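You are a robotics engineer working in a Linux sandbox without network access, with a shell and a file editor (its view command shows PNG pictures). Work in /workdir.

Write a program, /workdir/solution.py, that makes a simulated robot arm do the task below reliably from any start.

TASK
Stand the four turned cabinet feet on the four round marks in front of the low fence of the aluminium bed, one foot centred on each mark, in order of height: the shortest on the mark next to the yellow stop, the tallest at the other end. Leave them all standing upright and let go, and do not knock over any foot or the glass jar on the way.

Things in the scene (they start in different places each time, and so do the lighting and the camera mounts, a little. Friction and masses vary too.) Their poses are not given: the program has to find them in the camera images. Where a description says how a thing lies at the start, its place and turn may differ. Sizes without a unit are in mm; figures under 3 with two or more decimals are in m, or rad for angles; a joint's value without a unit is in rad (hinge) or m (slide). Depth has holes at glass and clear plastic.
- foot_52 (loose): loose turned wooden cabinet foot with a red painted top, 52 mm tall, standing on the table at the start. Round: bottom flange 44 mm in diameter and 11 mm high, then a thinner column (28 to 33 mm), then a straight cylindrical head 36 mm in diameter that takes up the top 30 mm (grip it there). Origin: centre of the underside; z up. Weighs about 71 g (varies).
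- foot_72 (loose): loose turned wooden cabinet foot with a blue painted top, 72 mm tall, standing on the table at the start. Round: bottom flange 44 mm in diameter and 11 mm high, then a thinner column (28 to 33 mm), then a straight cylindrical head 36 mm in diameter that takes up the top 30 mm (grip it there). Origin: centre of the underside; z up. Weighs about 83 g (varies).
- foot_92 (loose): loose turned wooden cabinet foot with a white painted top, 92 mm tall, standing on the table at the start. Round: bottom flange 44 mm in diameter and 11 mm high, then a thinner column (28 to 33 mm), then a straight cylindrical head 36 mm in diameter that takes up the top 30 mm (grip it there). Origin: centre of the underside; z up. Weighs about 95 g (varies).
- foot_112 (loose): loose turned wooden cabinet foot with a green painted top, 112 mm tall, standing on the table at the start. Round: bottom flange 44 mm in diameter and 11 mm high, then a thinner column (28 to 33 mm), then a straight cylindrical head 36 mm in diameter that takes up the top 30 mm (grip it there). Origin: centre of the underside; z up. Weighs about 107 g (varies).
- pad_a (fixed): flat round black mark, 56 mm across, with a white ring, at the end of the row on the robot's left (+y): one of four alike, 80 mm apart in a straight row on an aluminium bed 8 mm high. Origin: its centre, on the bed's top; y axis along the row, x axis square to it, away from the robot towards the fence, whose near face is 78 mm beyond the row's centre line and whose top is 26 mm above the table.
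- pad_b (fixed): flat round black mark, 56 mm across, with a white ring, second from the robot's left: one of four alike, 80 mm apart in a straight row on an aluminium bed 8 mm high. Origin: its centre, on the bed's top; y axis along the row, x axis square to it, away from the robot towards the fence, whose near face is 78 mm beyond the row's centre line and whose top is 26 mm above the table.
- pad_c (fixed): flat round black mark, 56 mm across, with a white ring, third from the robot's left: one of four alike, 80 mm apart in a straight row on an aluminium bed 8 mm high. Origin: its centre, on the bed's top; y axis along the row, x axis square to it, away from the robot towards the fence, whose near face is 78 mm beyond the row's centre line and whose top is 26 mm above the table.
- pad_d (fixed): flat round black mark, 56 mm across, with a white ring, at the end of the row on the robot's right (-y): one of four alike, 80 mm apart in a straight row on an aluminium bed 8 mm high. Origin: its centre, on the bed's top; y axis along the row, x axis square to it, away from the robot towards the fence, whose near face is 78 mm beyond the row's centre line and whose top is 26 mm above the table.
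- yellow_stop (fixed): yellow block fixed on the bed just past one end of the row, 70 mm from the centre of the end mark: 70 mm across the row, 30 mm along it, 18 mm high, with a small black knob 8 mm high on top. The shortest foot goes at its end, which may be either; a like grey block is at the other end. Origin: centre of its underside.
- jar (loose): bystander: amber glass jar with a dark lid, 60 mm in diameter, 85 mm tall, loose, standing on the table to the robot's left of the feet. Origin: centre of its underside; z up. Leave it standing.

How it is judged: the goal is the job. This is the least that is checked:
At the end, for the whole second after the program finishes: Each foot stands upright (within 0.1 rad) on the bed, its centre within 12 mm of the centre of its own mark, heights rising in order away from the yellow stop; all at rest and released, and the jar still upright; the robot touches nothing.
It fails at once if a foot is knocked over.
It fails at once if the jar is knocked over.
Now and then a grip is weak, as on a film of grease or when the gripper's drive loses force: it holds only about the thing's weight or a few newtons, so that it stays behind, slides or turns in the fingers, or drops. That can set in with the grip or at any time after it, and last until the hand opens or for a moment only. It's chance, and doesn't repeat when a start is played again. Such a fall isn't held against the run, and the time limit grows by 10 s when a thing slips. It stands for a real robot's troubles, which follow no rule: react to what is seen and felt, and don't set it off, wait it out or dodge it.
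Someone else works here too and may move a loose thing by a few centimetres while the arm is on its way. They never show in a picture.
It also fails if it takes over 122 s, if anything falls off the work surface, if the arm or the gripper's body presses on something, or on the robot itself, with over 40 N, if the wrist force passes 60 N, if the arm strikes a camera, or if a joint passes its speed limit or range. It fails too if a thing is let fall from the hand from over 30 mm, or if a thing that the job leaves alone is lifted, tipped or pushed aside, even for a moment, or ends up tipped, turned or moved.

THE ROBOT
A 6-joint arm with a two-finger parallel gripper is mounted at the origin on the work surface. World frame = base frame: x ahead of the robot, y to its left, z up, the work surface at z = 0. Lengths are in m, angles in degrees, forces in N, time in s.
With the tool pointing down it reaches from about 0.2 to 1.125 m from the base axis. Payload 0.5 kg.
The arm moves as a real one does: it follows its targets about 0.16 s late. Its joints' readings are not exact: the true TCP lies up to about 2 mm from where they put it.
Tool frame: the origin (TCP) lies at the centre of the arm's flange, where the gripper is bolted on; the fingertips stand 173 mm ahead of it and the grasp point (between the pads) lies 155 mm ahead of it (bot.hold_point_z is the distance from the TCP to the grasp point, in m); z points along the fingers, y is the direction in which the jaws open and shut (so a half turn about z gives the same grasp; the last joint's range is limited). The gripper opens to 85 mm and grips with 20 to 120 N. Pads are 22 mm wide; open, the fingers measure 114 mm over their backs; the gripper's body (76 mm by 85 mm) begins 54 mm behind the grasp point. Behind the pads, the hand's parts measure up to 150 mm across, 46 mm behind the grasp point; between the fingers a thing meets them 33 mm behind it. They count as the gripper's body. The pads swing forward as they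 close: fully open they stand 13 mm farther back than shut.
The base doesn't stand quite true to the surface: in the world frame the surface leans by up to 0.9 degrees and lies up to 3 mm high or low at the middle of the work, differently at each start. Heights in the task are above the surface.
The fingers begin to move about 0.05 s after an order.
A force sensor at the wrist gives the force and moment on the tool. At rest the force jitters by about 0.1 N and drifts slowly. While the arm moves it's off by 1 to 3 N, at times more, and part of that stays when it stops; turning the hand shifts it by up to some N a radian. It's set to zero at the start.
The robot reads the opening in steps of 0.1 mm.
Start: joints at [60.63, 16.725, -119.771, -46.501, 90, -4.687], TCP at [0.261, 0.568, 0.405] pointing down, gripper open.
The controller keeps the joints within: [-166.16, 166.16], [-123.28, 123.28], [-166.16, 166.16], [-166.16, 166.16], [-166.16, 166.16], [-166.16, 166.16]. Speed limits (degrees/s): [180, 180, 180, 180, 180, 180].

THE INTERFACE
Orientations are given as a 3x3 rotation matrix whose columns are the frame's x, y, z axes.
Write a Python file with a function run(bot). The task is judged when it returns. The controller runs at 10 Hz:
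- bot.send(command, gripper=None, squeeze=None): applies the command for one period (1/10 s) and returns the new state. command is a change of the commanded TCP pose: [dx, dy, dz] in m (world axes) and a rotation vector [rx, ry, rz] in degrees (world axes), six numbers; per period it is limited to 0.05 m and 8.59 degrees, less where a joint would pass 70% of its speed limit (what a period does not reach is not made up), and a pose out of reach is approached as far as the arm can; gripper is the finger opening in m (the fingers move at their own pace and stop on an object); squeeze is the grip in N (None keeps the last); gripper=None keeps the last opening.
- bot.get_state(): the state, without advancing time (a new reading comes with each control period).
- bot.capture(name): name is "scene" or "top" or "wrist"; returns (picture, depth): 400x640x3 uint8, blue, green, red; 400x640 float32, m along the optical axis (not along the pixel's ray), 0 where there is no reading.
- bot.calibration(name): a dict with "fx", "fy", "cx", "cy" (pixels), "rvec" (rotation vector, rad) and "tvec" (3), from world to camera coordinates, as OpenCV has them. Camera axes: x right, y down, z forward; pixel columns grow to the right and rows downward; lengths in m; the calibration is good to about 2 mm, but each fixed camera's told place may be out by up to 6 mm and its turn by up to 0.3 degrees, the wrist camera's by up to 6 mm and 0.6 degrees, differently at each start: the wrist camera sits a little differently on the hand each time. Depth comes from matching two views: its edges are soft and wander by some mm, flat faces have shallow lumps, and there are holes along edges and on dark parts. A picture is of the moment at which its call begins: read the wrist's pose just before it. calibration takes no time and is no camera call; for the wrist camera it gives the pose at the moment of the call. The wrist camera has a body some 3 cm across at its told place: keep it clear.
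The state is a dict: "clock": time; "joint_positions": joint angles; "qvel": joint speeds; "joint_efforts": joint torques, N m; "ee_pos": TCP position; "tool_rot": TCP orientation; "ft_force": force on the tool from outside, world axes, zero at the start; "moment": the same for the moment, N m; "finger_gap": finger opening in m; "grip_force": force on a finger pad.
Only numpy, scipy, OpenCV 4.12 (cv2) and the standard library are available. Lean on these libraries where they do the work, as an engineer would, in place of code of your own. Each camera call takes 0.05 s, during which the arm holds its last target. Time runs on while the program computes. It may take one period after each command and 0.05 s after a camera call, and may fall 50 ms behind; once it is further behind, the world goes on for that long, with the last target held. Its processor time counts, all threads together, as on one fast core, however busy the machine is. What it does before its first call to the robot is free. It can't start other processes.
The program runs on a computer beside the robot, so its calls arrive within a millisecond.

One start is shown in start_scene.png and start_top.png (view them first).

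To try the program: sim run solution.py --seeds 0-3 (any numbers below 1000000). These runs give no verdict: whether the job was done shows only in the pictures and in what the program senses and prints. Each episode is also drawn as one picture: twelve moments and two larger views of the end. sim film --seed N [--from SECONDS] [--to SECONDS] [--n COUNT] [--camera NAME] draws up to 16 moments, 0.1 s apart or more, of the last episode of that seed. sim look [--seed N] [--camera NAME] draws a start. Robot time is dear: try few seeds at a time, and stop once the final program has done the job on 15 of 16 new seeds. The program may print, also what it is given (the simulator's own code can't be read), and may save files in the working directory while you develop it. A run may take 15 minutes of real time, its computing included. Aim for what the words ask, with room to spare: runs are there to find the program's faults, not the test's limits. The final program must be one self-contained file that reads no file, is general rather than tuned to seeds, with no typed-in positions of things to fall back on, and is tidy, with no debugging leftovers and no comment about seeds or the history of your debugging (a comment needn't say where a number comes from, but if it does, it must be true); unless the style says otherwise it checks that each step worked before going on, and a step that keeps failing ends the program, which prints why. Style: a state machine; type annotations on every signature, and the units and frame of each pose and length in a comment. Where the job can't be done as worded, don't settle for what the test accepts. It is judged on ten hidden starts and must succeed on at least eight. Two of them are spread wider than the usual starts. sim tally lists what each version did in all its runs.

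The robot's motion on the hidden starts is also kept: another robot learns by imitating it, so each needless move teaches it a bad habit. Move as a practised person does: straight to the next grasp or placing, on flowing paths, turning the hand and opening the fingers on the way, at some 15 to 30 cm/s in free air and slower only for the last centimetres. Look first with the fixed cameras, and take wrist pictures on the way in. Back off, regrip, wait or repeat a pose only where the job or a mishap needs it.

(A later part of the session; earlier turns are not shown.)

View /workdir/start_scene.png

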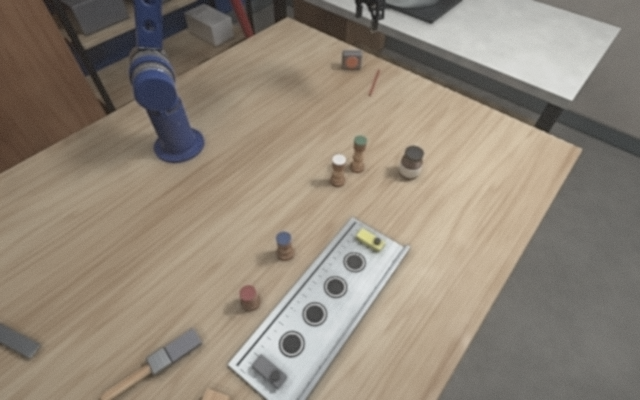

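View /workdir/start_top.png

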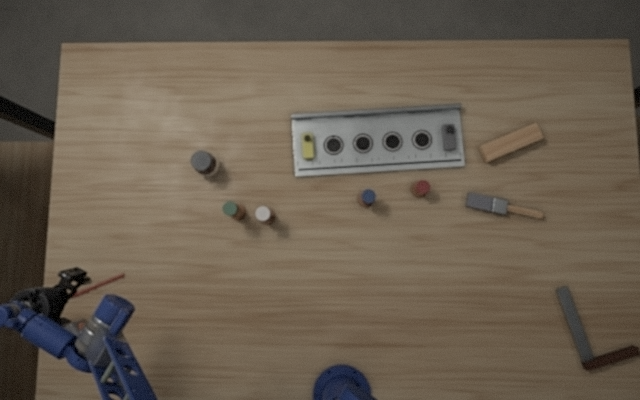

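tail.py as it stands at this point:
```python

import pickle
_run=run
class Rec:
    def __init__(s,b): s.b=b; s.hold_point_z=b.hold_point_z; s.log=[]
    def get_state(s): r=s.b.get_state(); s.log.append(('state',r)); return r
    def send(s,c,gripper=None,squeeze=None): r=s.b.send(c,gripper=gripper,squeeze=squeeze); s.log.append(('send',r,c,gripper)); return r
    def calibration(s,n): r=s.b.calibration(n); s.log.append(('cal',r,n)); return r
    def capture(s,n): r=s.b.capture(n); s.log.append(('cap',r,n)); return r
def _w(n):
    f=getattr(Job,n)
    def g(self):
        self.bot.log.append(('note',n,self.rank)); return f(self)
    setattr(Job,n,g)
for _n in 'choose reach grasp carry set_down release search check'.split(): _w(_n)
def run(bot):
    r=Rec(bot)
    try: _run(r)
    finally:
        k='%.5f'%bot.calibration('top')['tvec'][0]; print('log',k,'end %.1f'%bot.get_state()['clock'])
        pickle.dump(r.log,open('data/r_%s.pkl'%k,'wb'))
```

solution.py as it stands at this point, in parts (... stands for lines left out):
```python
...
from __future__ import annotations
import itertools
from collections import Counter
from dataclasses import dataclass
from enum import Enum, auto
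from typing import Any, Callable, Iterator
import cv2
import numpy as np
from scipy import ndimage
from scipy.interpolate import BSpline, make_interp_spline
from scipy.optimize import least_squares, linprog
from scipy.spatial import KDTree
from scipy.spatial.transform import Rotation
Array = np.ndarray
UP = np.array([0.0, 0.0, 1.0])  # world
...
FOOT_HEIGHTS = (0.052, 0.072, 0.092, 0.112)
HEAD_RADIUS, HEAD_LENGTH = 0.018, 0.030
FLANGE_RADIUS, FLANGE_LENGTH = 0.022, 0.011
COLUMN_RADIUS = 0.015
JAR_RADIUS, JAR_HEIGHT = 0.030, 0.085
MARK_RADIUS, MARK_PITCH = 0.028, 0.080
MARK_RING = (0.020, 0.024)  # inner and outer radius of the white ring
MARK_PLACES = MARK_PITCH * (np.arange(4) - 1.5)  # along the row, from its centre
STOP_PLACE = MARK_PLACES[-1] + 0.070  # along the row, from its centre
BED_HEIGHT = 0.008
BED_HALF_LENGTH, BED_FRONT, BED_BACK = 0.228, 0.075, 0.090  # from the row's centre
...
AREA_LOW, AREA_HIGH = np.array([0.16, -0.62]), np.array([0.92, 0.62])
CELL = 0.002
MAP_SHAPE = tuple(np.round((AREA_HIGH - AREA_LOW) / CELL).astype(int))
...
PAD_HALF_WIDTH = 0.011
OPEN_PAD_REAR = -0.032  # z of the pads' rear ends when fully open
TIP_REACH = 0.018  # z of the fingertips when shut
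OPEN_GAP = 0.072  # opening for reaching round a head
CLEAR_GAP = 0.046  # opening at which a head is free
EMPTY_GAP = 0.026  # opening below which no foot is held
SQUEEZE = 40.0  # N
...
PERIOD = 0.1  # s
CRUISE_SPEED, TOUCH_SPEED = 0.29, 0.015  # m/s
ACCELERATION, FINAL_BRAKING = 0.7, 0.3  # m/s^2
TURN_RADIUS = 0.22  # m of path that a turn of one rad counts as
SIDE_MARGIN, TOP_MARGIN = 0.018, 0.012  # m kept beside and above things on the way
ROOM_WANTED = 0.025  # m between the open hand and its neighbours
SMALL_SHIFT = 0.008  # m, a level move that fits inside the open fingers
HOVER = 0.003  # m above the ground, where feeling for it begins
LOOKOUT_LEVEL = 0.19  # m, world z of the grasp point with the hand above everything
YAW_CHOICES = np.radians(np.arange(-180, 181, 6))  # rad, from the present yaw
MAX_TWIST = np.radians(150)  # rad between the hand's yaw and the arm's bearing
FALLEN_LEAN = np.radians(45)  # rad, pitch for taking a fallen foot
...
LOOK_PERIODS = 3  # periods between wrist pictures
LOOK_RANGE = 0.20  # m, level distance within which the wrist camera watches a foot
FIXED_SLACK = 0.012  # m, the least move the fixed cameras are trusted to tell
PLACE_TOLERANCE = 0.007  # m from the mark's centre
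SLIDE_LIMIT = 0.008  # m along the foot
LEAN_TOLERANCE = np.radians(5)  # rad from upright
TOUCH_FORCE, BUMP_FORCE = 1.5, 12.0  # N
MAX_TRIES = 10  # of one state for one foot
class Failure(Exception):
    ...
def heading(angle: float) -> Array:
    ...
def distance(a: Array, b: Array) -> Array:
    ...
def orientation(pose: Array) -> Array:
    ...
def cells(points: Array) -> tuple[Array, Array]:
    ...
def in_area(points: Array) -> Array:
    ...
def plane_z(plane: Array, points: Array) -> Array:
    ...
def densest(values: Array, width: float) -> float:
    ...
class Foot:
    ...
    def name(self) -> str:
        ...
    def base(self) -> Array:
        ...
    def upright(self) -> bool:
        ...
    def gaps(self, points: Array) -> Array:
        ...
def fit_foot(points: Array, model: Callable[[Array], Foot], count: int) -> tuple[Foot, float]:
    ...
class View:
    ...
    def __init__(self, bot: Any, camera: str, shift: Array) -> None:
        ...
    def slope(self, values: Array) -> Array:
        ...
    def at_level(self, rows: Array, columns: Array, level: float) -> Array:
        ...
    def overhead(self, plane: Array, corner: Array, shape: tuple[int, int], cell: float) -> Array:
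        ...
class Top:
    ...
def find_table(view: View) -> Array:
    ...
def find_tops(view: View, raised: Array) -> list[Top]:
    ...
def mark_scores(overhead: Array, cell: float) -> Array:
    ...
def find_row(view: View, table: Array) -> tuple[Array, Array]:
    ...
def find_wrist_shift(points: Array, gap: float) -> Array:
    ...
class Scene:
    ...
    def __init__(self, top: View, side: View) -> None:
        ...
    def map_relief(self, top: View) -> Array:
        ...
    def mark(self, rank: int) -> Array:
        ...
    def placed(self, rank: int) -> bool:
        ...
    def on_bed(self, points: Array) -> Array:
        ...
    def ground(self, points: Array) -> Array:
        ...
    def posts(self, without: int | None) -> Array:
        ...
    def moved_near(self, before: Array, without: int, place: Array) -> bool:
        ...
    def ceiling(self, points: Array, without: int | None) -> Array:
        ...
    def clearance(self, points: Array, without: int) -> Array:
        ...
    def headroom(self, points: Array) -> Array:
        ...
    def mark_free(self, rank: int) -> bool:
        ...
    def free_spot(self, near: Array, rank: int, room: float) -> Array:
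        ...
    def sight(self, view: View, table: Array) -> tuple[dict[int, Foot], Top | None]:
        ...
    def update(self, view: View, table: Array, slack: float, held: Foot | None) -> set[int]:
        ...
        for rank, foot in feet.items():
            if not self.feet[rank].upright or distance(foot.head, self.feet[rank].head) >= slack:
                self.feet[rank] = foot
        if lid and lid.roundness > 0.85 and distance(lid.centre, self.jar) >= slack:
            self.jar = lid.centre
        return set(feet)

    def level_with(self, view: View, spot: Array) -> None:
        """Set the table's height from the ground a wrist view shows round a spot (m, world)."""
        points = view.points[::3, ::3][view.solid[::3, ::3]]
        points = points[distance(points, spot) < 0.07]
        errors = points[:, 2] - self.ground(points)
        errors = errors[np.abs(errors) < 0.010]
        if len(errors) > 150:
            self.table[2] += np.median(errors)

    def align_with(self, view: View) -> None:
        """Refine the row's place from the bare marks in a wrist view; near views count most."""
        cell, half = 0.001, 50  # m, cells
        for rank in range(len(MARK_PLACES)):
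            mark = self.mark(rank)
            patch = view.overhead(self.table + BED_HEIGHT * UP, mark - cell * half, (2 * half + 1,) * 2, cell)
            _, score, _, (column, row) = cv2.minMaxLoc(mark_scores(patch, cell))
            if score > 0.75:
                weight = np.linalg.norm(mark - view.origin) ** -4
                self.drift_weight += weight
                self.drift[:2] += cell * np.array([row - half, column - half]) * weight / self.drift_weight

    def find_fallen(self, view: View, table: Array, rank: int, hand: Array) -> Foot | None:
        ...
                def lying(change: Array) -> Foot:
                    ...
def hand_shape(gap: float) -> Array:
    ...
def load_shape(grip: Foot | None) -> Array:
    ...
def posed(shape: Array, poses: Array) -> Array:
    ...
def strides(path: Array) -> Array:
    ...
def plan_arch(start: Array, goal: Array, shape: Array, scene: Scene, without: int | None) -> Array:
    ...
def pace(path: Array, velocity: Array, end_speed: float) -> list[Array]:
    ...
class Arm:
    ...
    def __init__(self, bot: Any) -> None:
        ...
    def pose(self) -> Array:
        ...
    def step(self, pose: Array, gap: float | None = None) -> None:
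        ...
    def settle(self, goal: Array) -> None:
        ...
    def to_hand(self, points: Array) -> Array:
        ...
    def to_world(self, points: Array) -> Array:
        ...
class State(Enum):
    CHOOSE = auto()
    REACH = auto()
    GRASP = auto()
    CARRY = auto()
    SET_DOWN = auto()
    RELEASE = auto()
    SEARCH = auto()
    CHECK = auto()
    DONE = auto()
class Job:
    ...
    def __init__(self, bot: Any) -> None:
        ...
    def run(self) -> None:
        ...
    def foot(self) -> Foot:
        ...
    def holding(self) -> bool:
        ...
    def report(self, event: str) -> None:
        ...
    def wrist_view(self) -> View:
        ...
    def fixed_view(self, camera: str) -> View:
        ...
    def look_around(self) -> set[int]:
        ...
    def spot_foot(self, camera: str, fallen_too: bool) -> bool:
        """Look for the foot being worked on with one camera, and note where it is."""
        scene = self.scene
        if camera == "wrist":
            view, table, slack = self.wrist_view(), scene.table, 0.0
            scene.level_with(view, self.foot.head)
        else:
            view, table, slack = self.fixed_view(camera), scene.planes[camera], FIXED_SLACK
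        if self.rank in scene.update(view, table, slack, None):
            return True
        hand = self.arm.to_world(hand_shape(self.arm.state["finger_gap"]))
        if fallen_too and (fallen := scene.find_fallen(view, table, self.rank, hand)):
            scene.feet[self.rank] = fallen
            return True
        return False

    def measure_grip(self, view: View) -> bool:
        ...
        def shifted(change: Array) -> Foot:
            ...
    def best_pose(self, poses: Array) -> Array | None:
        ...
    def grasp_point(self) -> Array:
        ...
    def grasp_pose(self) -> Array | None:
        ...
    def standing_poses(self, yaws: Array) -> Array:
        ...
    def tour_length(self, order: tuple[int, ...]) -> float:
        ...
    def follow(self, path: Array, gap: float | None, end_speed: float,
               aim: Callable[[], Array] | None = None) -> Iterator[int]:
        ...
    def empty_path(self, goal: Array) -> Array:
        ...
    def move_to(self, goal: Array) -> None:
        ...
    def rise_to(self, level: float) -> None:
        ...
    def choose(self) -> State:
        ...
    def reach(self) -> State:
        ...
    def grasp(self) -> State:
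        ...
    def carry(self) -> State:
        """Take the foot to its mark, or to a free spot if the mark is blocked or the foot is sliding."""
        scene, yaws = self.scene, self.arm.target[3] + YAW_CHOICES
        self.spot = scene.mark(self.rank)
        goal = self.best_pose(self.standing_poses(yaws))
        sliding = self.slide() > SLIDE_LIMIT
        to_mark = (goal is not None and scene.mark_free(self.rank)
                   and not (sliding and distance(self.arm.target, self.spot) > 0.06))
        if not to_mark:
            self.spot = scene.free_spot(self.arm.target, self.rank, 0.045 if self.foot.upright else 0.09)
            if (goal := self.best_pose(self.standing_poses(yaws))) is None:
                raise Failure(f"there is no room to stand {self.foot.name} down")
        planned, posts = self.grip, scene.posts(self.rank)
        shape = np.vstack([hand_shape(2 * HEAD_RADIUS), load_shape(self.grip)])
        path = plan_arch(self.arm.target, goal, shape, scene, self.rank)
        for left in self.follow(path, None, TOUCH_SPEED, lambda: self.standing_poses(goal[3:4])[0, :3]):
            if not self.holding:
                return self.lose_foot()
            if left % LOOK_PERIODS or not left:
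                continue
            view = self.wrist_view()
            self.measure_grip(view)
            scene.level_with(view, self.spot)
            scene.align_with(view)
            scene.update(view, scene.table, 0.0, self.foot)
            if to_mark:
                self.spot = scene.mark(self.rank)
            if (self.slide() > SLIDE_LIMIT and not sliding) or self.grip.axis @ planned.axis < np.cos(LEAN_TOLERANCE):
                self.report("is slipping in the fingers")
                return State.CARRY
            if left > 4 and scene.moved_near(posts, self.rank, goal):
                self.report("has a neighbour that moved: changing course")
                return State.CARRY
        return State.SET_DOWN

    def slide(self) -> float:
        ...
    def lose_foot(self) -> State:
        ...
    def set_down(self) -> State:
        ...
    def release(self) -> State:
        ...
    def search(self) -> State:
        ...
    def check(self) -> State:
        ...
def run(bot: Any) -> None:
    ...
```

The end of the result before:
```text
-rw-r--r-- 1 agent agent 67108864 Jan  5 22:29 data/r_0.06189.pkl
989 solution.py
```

```bash
cd /workdir; python3 - <<'E'
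import pickle
u=pickle._Unpickler(open('data/r_0.06189.pkl','rb'))
try: u.load()
except Exception as e: print(e)
L=max(u.metastack+[u.stack],key=len); L=[x for x in L if isinstance(x,tuple)]
print(len(L))
import os; os.remove('data/r_0.06189.pkl')
for i in range(0,len(L),60): pickle.dump(L[i:i+60],open('data/r_0.06189_%04d.pkl'%i,'wb'))
s=open('tail.py').read().replace("pickle.dump(r.log,open('data/r_%s.pkl'%k,'wb'))","""for f in glob.glob('data/r_%s_*'%k): os.remove(f)
        for i in range(0,len(r.log),60): pickle.dump(r.log[i:i+60],open('data/r_%s_%04d.pkl'%(k,i),'wb'))""").replace("import pickle","import pickle,glob,os")
open('tail.py','w').write(s)
E
cat > rp.py <<'E'
import sys,glob,pickle,numpy as np,cv2,time
import solution as S
np.set_printoptions(precision=1,suppress=True,linewidth=200)
def load(k): return sum((pickle.load(open(f,'rb')) for f in sorted(glob.glob('data/r_%s_*'%k))),[])
class B:
    hold_point_z=.1547
    def __init__(s,L): s.L=iter(L); s.t=0
    def nx(s,k):
        e=next(s.L)
        while e[0]=='note': P('==',e[1:]); e=next(s.L)
        assert e[0]==k,(e[0],k); return e
    def get_state(s): return s.nx('state')[1]
    def calibration(s,n): return s.nx('cal')[1]
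    def capture(s,n): P('    cap',n); return s.nx('cap')[1]
    def send(s,c,**k):
        e=s.nx('send'); r=e[1]; s.t=r['clock']; P('%.2f'%r['clock'],1e3*(r['ee_pos']+.1547*r['tool_rot'][:,2]),'cmd',e[2][:3]*1e3,'F',r['ft_force'],'gap %.1f %.1f'%(r['finger_gap']*1e3,r['grip_force'])); return r
if __name__=='__main__':
    t0,t1=map(float,sys.argv[2:4])
    def P(*a):
        if t0<=b.t<=t1: print(*a)
    b=B(load(sys.argv[1]))
    def wrap(c,n,g):
        f=getattr(c,n)
        def h(*a): r=f(*a); P('       ',n,g(r,*a)); return r
        setattr(c,n,h)
    wrap(S.Scene,'sight',lambda r,*a:' '.join('%d:%s'%(k,f.head*1e3) for k,f in sorted(r[0].items()))+(' jar %s'%(r[1].centre*1e3) if r[1] else ''))
    wrap(S.Scene,'align_with',lambda r,s,v:(s.drift*1e3,int(s.drift_weight)))
    wrap(S.Scene,'level_with',lambda r,s,v,p:'%.1f'%(s.table[2]*1e3))
    wrap(S,'fit_foot',lambda r,p,*a:(r[0].head*1e3,np.degrees(r[0].axis),round(r[1],2),len(p)))
    try: S.run(b)
    except (StopIteration,AssertionError,RuntimeError) as e: print('end',e)
E
python3 rp.py 0.06189 0 13
```

```text

247
    cap wrist
    cap top
    cap scene
        sight 0:[535.6  74.   38.3] 1:[578.9 303.4  60.3] 2:[551.4 -78.3  75.1] 3:[ 481.5 -121.5   95.4] jar [462.6 461.7  87.8]
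        sight 0:[529.1  73.8  35.5] 1:[574.1 295.8  62.4] 2:[543.4 -80.8  74.9] 3:[ 476.2 -123.3   93.8] jar [474.1 431.3  94.7]
== ('choose', 0)
== ('reach', 1)
0.25 [260.6 567.2 248.9] cmd [ 2.5 -2.1 -0.9] F [-0.1 -0.3 -0.1] gap 79.8 0.0
0.35 [261.6 566.8 248.9] cmd [ 7.6 -6.3 -2.6] F [-0.8  0.8  0.1] gap 72.1 0.0
0.45 [267.5 563.5 248.3] cmd [ 12.6 -10.4  -4.3] F [-0.5  0.6  0.7] gap 72.0 0.0
0.55 [278.1 554.6 245.1] cmd [ 17.6 -14.6  -6.1] F [-0.9  0.8 -0.8] gap 72.0 0.0
0.65 [293.5 541.6 241.1] cmd [ 21.  -17.4  -7.2] F [-0.9  1.4  0.2] gap 72.0 0.0
0.75 [312.8 525.9 236.9] cmd [ 21.2 -17.6  -7.3] F [-1.5 -0.3  1. ] gap 72.0 0.0
0.85 [333.6 508.8 230.8] cmd [ 21.2 -17.6  -7.3] F [ 0.1 -0.7  0.3] gap 72.0 0.0
0.95 [354.8 491.3 223.7] cmd [ 21.2 -17.6  -7.3] F [-0.8 -0.7 -0.5] gap 72.0 0.0
1.05 [376.  473.8 216.5] cmd [ 21.2 -17.6  -7.3] F [-0.3  0.2  0.1] gap 72.0 0.0
1.15 [397.3 456.2 209.2] cmd [ 21.2 -17.6  -7.3] F [ 0.3  0.2 -0.1] gap 72.0 0.0
1.25 [418.5 438.7 201.9] cmd [ 21.1 -17.5  -7.5] F [-0.5  0.1  0.1] gap 72.0 0.0
1.35 [439.5 421.  194.3] cmd [ 21.1 -17.5  -7.9] F [-0.5  0.7 -1.1] gap 72.0 0.0
    cap wrist
        level_with 2.1
        sight 1:[571.9 304.5  60.6] jar [457.5 465.1  91.5]
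1.50 [464.5 397.  182.7] cmd [ 17.5 -16.8  -8.2] F [-0.1  1.1 -0.1] gap 72.0 0.0
1.60 [478.4 382.8 175.6] cmd [ 19.1 -17.   -8.8] F [-0.5  1.2  0.1] gap 72.0 0.0
1.70 [495.1 366.8 167.2] cmd [ 19.3 -16.6  -9.5] F [-0.4  0.1 -0.1] gap 72.0 0.0
    cap wrist
        level_with 2.7
        sight 1:[571.8 303.8  61.3] jar [459.5 464.7  92.1]
1.85 [519.4 345.8 155.3] cmd [ 17.5 -15.2  -9.4] F [ 0.2  0.1 -0.4] gap 72.0 0.0
1.95 [534.8 334.4 147.6] cmd [ 14.9 -12.7 -10.2] F [ 0.8  0.4 -0.2] gap 72.0 0.0
2.05 [550.6 322.2 137.4] cmd [ 10.   -8.4 -10.1] F [ 1.1 -0.1  0.1] gap 72.0 0.0
    cap wrist
        level_with 3.3
        sight 1:[572.2 302.4  61.9]
2.20 [565.7 309.2 122.8] cmd [ 3.7 -3.6 -8.9] F [-0.7 -0.2 -0.1] gap 72.0 0.0
2.30 [570.4 305.5 115.2] cmd [  0.1  -0.4 -12.8] F [-0.1  0.6  0.6] gap 72.0 0.0
2.40 [572.9 304.3 105.1] cmd [  0.   -0.2 -12.9] F [-0.1  0.1 -0.3] gap 72.0 0.0
    cap wrist
        level_with 3.4
        sight 1:[574.1 303.   62.1]
2.55 [574.6 304.5  89.7] cmd [ 1.   0.2 -9.9] F [-0.1 -0.  -0.2] gap 72.0 0.0
2.65 [575.4 304.8  81.7] cmd [ 0.5  0.1 -7.2] F [ 0.2  0.1 -0.1] gap 72.0 0.0
2.75 [575.4 304.6  73.7] cmd [ 0.2  0.  -3. ] F [-0.   0.5 -0.6] gap 72.0 0.0
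    cap wrist
        level_with 3.4
        sight 1:[572.8 302.   62. ]
2.90 [574.5 304.   66.8] cmd [-1.  -1.  -2.8] F [ 0.3 -0.1 -0. ] gap 72.0 0.0
3.00 [574.  303.4  64.7] cmd [0. 0. 0.] F [-0.1 -0.4 -0.1] gap 72.0 0.0
3.10 [573.4 302.9  63.6] cmd [0. 0. 0.] F [ 0.3  0.4 -0.2] gap 72.0 0.0
== ('grasp', 1)
3.20 [573.4 302.8  63.5] cmd [0. 0. 0.] F [ 0.1 -0.1 -0.2] gap 66.2 0.0
    cap top
        sight 0:[535.   74.7  39.9] 2:[551.7 -78.2  76.2] 3:[ 480.8 -120.7   98. ] jar [462.5 462.7  87.2]
    cap scene
        sight 0:[537.2  71.6  40.1] 2:[548.8 -78.9  76.5] 3:[ 482.1 -120.8   95.7]
3.40 [573.3 302.8  63.5] cmd [0. 0. 0.] F [-0.9 -0.6  1.8] gap 36.4 1.1
3.50 [573.6 302.8  63.7] cmd [0. 0. 0.] F [-0.   0.4  1.9] gap 35.0 40.1
3.60 [573.6 302.9  63.7] cmd [0. 0. 0.] F [-0.3  0.3  1.6] gap 35.0 40.1
== ('carry', 1)
3.70 [573.6 302.8  63.7] cmd [0.  0.  3.4] F [-0.3  0.3  1.6] gap 35.0 40.1
    cap wrist
        fit_foot (array([-2.3,  0. ,  1.6]), array([ -0.1,   0. , -57.3]), 1.0, 620)
        level_with 3.4
        align_with (array([0., 0., 0.]), 0)
        sight 1:[573.6 301.9  62. ]
3.85 [573.4 302.7  63.7] cmd [0.3 0.6 8.4] F [2.2 0.8 5. ] gap 35.0 40.3
3.95 [571.1 301.8  65.3] cmd [ 0.9 -1.7  4. ] F [-0.2  0.4 -1.6] gap 35.0 39.9
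4.05 [571.8 300.8  71.2] cmd [ 3.3 -8.6  2.6] F [-0.4  0.6 -1.1] gap 35.0 39.9
    cap wrist
        fit_foot (array([-2.2,  0. ,  1.6]), array([  0.1,   0. , -57.3]), 1.0, 635)
        level_with 3.4
        align_with (array([0., 0., 0.]), 0)
        sight 1:[571.9 299.9  69.6]
4.20 [576.3 293.6  78.7] cmd [  5.6 -15.1   2.7] F [-0.2  0.5 -0.4] gap 35.0 39.9
4.30 [581.8 283.5  82.6] cmd [  7.9 -21.5   2.9] F [ 0.1  0.9 -0.6] gap 35.0 39.9
4.40 [588.6 265.6  85.9] cmd [  9.6 -26.1   2.9] F [-1.2  1.1 -0.7] gap 35.0 39.9
    cap wrist
        fit_foot (array([-2.2,  0. ,  1.6]), array([ -0. ,   0. , -57.3]), 1.0, 633)
        level_with 3.4
        align_with (array([0., 0., 0.]), 0)
        sight 2:[588.6 264.7  84.2]
4.55 [599.8 235.1  89.8] cmd [  9.7 -26.5   2.6] F [ 0.4  1.4 -1.4] gap 35.0 39.9
4.65 [607.2 214.3  91.7] cmd [  9.7 -26.5   2.4] F [ 0.4  0.7 -1.1] gap 35.0 39.9
4.75 [614.8 189.1  93.2] cmd [  9.7 -26.5   2.2] F [-0.4 -0.7 -0.1] gap 35.0 39.9
    cap wrist
        fit_foot (array([-2.2,  0. ,  1.6]), array([ -0. ,   0. , -57.3]), 1.0, 627)
        level_with 3.4
        align_with (array([0., 0., 0.]), 0)
        sight 
4.90 [624.  154.8  94.4] cmd [  9.7 -26.5   2.1] F [ 0.1 -0.  -0.7] gap 35.0 39.9
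5.00 [631.4 133.9  95.9] cmd [  9.7 -26.6   1.7] F [ 0.2  0.1 -0.9] gap 35.0 39.9
5.10 [640.7 109.4  98. ] cmd [  9.6 -26.3   1.1] F [-1.3  0.5 -1.9] gap 35.0 39.9
    cap wrist
        fit_foot (array([-2.2,  0. ,  1.6]), array([ -0.1,   0. , -57.3]), 1.0, 628)
        level_with 3.4
        align_with (array([-8.,  0.,  0.]), 247)
        sight 2:[641.3 108.3  96.4]
5.25 [653.5  76.1 102.1] cmd [  4.8 -24.1   0.3] F [-0.3 -1.3 -0.5] gap 35.0 39.9
5.35 [659.5  56.8 104.2] cmd [  5.9 -21.5  -0.5] F [0.1 0.5 0.1] gap 35.0 39.9
5.45 [665.4  36.  106.5] cmd [  5.9 -18.7  -1.4] F [-0.5  0.2 -0.1] gap 35.0 39.9
    cap wrist
        fit_foot (array([-2.3,  0. ,  1.6]), array([ -0.2,   0. , -57.3]), 1.0, 632)
        level_with 4.0
        align_with (array([-8.6,  0. ,  0. ]), 619)
        sight 0:[530.7  71.4  41.5] 3:[665.9  34.8 104.8]
5.60 [673.6  10.6 105.6] cmd [  5.  -15.8  -2.2] F [-0.4  0.3 -0.3] gap 35.0 39.9
5.70 [678.   -2.3 102.4] cmd [  4.3 -12.8  -3.7] F [-0.2  0.1 -0.4] gap 35.0 39.9
5.80 [682.6 -15.2  97.9] cmd [ 3.1 -8.9 -5.9] F [ 0.2 -0.1 -0.4] gap 35.0 39.9
    cap wrist
        fit_foot (array([-2.2,  0. ,  1.6]), array([ -0.1,   0. , -57.3]), 1.0, 638)
        level_with 4.4
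        align_with (array([-9.,  0.,  0.]), 1122)
        sight 2:[683.  -16.3  96.3]
5.95 [686.1 -28.3  89.3] cmd [ 0.6 -2.7 -7.3] F [ 0.6 -0.3 -0.6] gap 35.0 39.9
6.05 [687.6 -31.8  84. ] cmd [-0.2 -0.  -5.6] F [-0.1 -0.1 -0.5] gap 35.0 39.9
6.15 [688.  -32.9  78.2] cmd [-0.2 -0.  -2.8] F [ 0.   0.1 -0.7] gap 35.0 39.9
== ('set_down', 1)
6.25 [688.3 -33.1  74.3] cmd [ 0.   0.  -1.5] F [-0.4  0.  -0.9] gap 35.0 39.9
6.35 [688.6 -33.1  72.4] cmd [ 0.   0.  -1.5] F [-0.1  0.3 -0.4] gap 35.0 39.9
6.45 [688.9 -33.1  71.1] cmd [ 0.   0.  -1.5] F [-0.2  0.3 -0.7] gap 35.0 39.9
6.55 [689.  -33.2  69.8] cmd [ 0.   0.  -1.5] F [-0.4 -0.2 -0.7] gap 35.0 39.9
6.65 [689.5 -33.2  68.8] cmd [ 0.   0.  -1.5] F [-0.8  0.2  4.9] gap 35.0 40.5
== ('release', 1)
6.75 [689.4 -33.2  68.1] cmd [0.  0.  4.4] F [-0.9  0.4 -0.5] gap 40.9 0.0
6.85 [689.5 -33.2  68.1] cmd [0. 0. 0.] F [-0.1  0.   0.3] gap 55.6 0.0
    cap wrist
        level_with 4.5
        sight 1:[690.  -34.   67.1]
  6.8 s: foot_72 stands 3.6 mm from its mark
== ('choose', 1)
== ('reach', 0)
7.00 [688.6 -33.1  67.4] cmd [0.  0.  4.1] F [-0.3  0.4  0.1] gap 72.0 0.0
7.10 [687.5 -33.3  67.8] cmd [-0.   0.   8.9] F [ 0.   0.5 -0.5] gap 72.0 0.0
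    cap wrist
        level_with 5.5
        sight 1:[690.1 -33.6  67.1]
7.25 [687.2 -33.6  78.1] cmd [ 0.   0.  15.9] F [-0.3  0.1 -1.5] gap 72.0 0.0
7.35 [686.2 -33.5  89.5] cmd [ 0.   0.  15.9] F [0.6 0.1 0.1] gap 72.0 0.0
7.45 [685.8 -33.4 104.9] cmd [-1.7  1.2 10.3] F [-0.3  0.7 -0.2] gap 72.0 0.0
    cap wrist
        level_with 5.6
        sight 1:[689.7 -34.1  67.2]
7.60 [686.2 -33.5 123.5] cmd [-7.1  4.7  7.4] F [-0.2  0.2 -0.6] gap 72.0 0.0
7.70 [684.8 -32.6 132.2] cmd [-13.7   9.2   4.6] F [ 0.9 -0.3 -0.2] gap 72.0 0.0
7.80 [673.5 -25.4 136.7] cmd [-19.6  13.2   1.1] F [ 1.1 -0.   0.5] gap 72.0 0.0
    cap wrist
        level_with 5.6
        sight 1:[688.9 -34.2  67.1]
7.95 [650.3  -9.8 138.5] cmd [-23.   15.4  -1.8] F [0.1 0.  0.5] gap 72.0 0.0
8.05 [633.6   2.2 137.9] cmd [-22.9  15.4  -3.6] F [ 0.2  0.3 -0.6] gap 72.0 0.0
8.15 [612.2  16.8 135. ] cmd [-22.1  14.8  -5. ] F [-0.8 -0.7 -0. ] gap 72.0 0.0
    cap wrist
        level_with 4.9
        sight 0:[529.7  71.9  41.2] 1:[689.  -32.5  66.4]
8.30 [583.4  35.9 129.1] cmd [-20.   13.4  -6.8] F [ 0.5 -0.3 -0.1] gap 72.0 0.0
8.40 [568.2  46.7 124.5] cmd [-16.   10.7  -9. ] F [ 0.  -0.3  1. ] gap 72.0 0.0
8.50 [552.1  57.6 118.9] cmd [ -9.2   6.1 -10.2] F [-0.5  0.6 -0.4] gap 72.0 0.0
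    cap wrist
        level_with 4.2
        sight 0:[529.9  72.9  40.4]
8.65 [537.7  67.7 110. ] cmd [ -2.6   2.3 -11.2] F [-0.5 -0.9 -0.1] gap 72.0 0.0
8.75 [534.5  70.8 100.8] cmd [  0.    0.3 -14.2] F [0.4 0.5 0.4] gap 72.0 0.0
8.85 [533.1  72.2  88.1] cmd [  0.    0.1 -12.6] F [-0.7  0.5 -0.5] gap 72.0 0.0
    cap wrist
        level_with 4.0
        sight 0:[531.2  74.   40.1]
9.00 [532.1  72.8  70.7] cmd [ 0.7  0.6 -9.8] F [-0.4 -0.4  0.4] gap 72.0 0.0
9.10 [532.2  73.3  61.3] cmd [ 0.3  0.3 -7.1] F [-0.4  0.1 -0.1] gap 72.0 0.0
9.20 [531.7  73.8  52.3] cmd [ 0.2  0.2 -2.8] F [ 0.  -0.4 -0.5] gap 72.0 0.0
    cap wrist
        level_with 3.9
        sight 0:[531.5  74.2  40.1]
9.35 [531.   74.4  44.9] cmd [ 0.4  0.4 -2.8] F [ 0.4  0.1 -0.3] gap 72.0 0.0
9.45 [530.9  74.7  42.5] cmd [0. 0. 0.] F [-0.2  0.1 -0.1] gap 72.0 0.0
== ('grasp', 0)
9.55 [530.8  74.8  41.3] cmd [0. 0. 0.] F [ 0.  -0.  -0.2] gap 66.2 0.0
    cap top
        sight 1:[686.4 -34.2  67.6] 2:[541.7 -78.2  77.8] 3:[ 472.5 -119.7   99.1] jar [453.4 462.4  87.3]
    cap scene
        sight 1:[685.5 -35.7  65.7] 2:[541.  -77.5  76.3] 3:[ 474.6 -122.1   97. ] jar [455.6 462.9 102.1]
9.75 [530.9  74.8  41.1] cmd [0. 0. 0.] F [ 0.4 -2.   1.3] gap 36.4 0.7
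9.85 [531.1  74.9  41.3] cmd [0. 0. 0.] F [-0.7  0.1  4.1] gap 35.0 40.1
9.95 [531.1  74.9  41.3] cmd [0. 0. 0.] F [-0.8  0.   4.1] gap 35.0 40.1
== ('carry', 0)
10.05 [531.1  74.9  41.3] cmd [0.  0.  3.4] F [-0.9 -0.2  3.8] gap 35.0 40.1
10.15 [531.   74.9  41.3] cmd [ 0.  -0.   8.4] F [1.3 0.2 0.9] gap 35.0 39.9
10.25 [529.4  74.8  44.3] cmd [ 2.2 -0.4  4.3] F [-0.8  0.2 -0.8] gap 35.0 39.9
    cap wrist
        fit_foot (array([-2.7,  0. ,  1.2]), array([ -0.2,   0. , -57.3]), 1.0, 610)
        level_with 3.1
        align_with (array([-9.,  0.,  0.]), 1122)
        sight 0:[529.8  73.3  43. ]
10.40 [532.5  75.   53. ] cmd [10.3 -0.7  2.7] F [-0.9  0.5 -0.6] gap 35.0 39.9
10.50 [539.6  75.3  56.7] cmd [17.  -2.6  2.3] F [-0.9 -0.2 -0.1] gap 35.0 39.9
10.60 [553.8  74.8  60.2] cmd [23.5 -4.1  2. ] F [-0.5 -0.2 -0.9] gap 35.0 39.9
    cap wrist
        fit_foot (array([-2.7,  0. ,  1.2]), array([ -0.3,   0. , -57.3]), 1.0, 616)
        level_with 3.3
        align_with (array([-9.,  0.,  0.]), 1122)
        sight 1:[554.   73.4  59. ]
10.75 [582.   71.2  68. ] cmd [24.6 -4.5  1.5] F [-1.  -0.6  0.1] gap 35.0 39.9
10.85 [600.6  68.1  71. ] cmd [21.7 -4.   0.9] F [-1.1 -0.5 -1.4] gap 35.0 39.9
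10.95 [622.2  64.4  73.1] cmd [18.9 -3.5  0.4] F [ 0.8 -0.5 -0.8] gap 35.0 39.9
    cap wrist
        fit_foot (array([-2.7,  0. ,  1.3]), array([ -0.2,   0. , -57.3]), 1.0, 613)
        level_with 3.7
        align_with (array([-8.7,  0. ,  0. ]), 1639)
        sight 1:[622.4  63.1  71.8]
11.10 [648.1  59.6  74.7] cmd [16.2 -3.   0.1] F [-0.1 -0.8 -0.9] gap 35.0 39.9
11.20 [660.8  57.2  74.6] cmd [13.2 -2.5 -0.7] F [-1.   0.8 -1.3] gap 35.0 39.9
11.30 [674.5  54.7  74.4] cmd [10.  -1.9 -1.8] F [-0.4 -0.2  0. ] gap 35.0 39.9
    cap wrist
        fit_foot (array([-2.8,  0. ,  1.2]), array([ -0.4,   0. , -57.3]), 1.0, 606)
        level_with 4.1
        align_with (array([-8.7,  0. ,  0. ]), 1639)
        sight 1:[674.5  53.4  73.2]
11.45 [688.3  50.8  70.3] cmd [ 3.3 -0.6 -3.2] F [ 0.2 -0.2 -1.1] gap 35.0 39.9
11.55 [691.4  49.   65.5] cmd [ 0.   0.  -5.5] F [ 0.2  0.3 -0.5] gap 35.0 39.9
11.65 [691.5  47.9  59.1] cmd [ 0.   0.  -2.8] F [ 0.   0.  -0.4] gap 35.0 39.9
== ('set_down', 0)
11.75 [691.6  47.4  54.5] cmd [ 0.   0.  -1.5] F [ 0.1 -0.6 -0.8] gap 35.0 39.9
11.85 [692.   47.1  52. ] cmd [ 0.   0.  -1.5] F [-0.2 -0.2 -0.7] gap 35.0 39.9
11.95 [692.4  47.   50.5] cmd [ 0.   0.  -1.5] F [ 0.6 -0.  -1. ] gap 35.0 39.9
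12.05 [692.6  47.   49.2] cmd [ 0.   0.  -1.5] F [-0.3  0.1 -1. ] gap 35.0 39.9
12.15 [693.7  47.   49.1] cmd [ 0.   0.  -1.5] F [-1.1  0.1  5.8] gap 35.0 40.5
== ('release', 0)
12.25 [694.   47.   48.3] cmd [0.  0.  4.5] F [-1.   0.5 -0.5] gap 40.9 0.0
12.35 [694.   47.   48.2] cmd [0. 0. 0.] F [-0.5  0.3  0.2] gap 55.6 0.0
    cap wrist
        level_with 4.3
        sight 0:[694.4  45.9  47.8]
 12.3 s: foot_52 stands 3.7 mm from its mark
== ('choose', 0)
== ('reach', 2)
12.50 [693.1  47.   47.5] cmd [0.  0.  4.2] F [0.3 0.3 0.2] gap 72.0 0.0
12.60 [692.1  47.   48. ] cmd [0. 0. 9.] F [ 0.5  0.5 -0.5] gap 72.0 0.0
12.70 [692.   47.   55.4] cmd [ 0.  -0.  16.1] F [-0.2 -0.4 -0.9] gap 72.0 0.0
    cap wrist
        level_with 4.3
        sight 0:[695.3  47.7  47.8]
12.85 [692.2  47.   74.7] cmd [ 0.   0.  15.9] F [-0.6  0.1 -0. ] gap 72.0 0.0
12.95 [691.3  47.   87.2] cmd [-1.5 -1.3 10.7] F [-0.2 -0.5  0.1] gap 72.0 0.0
end
```

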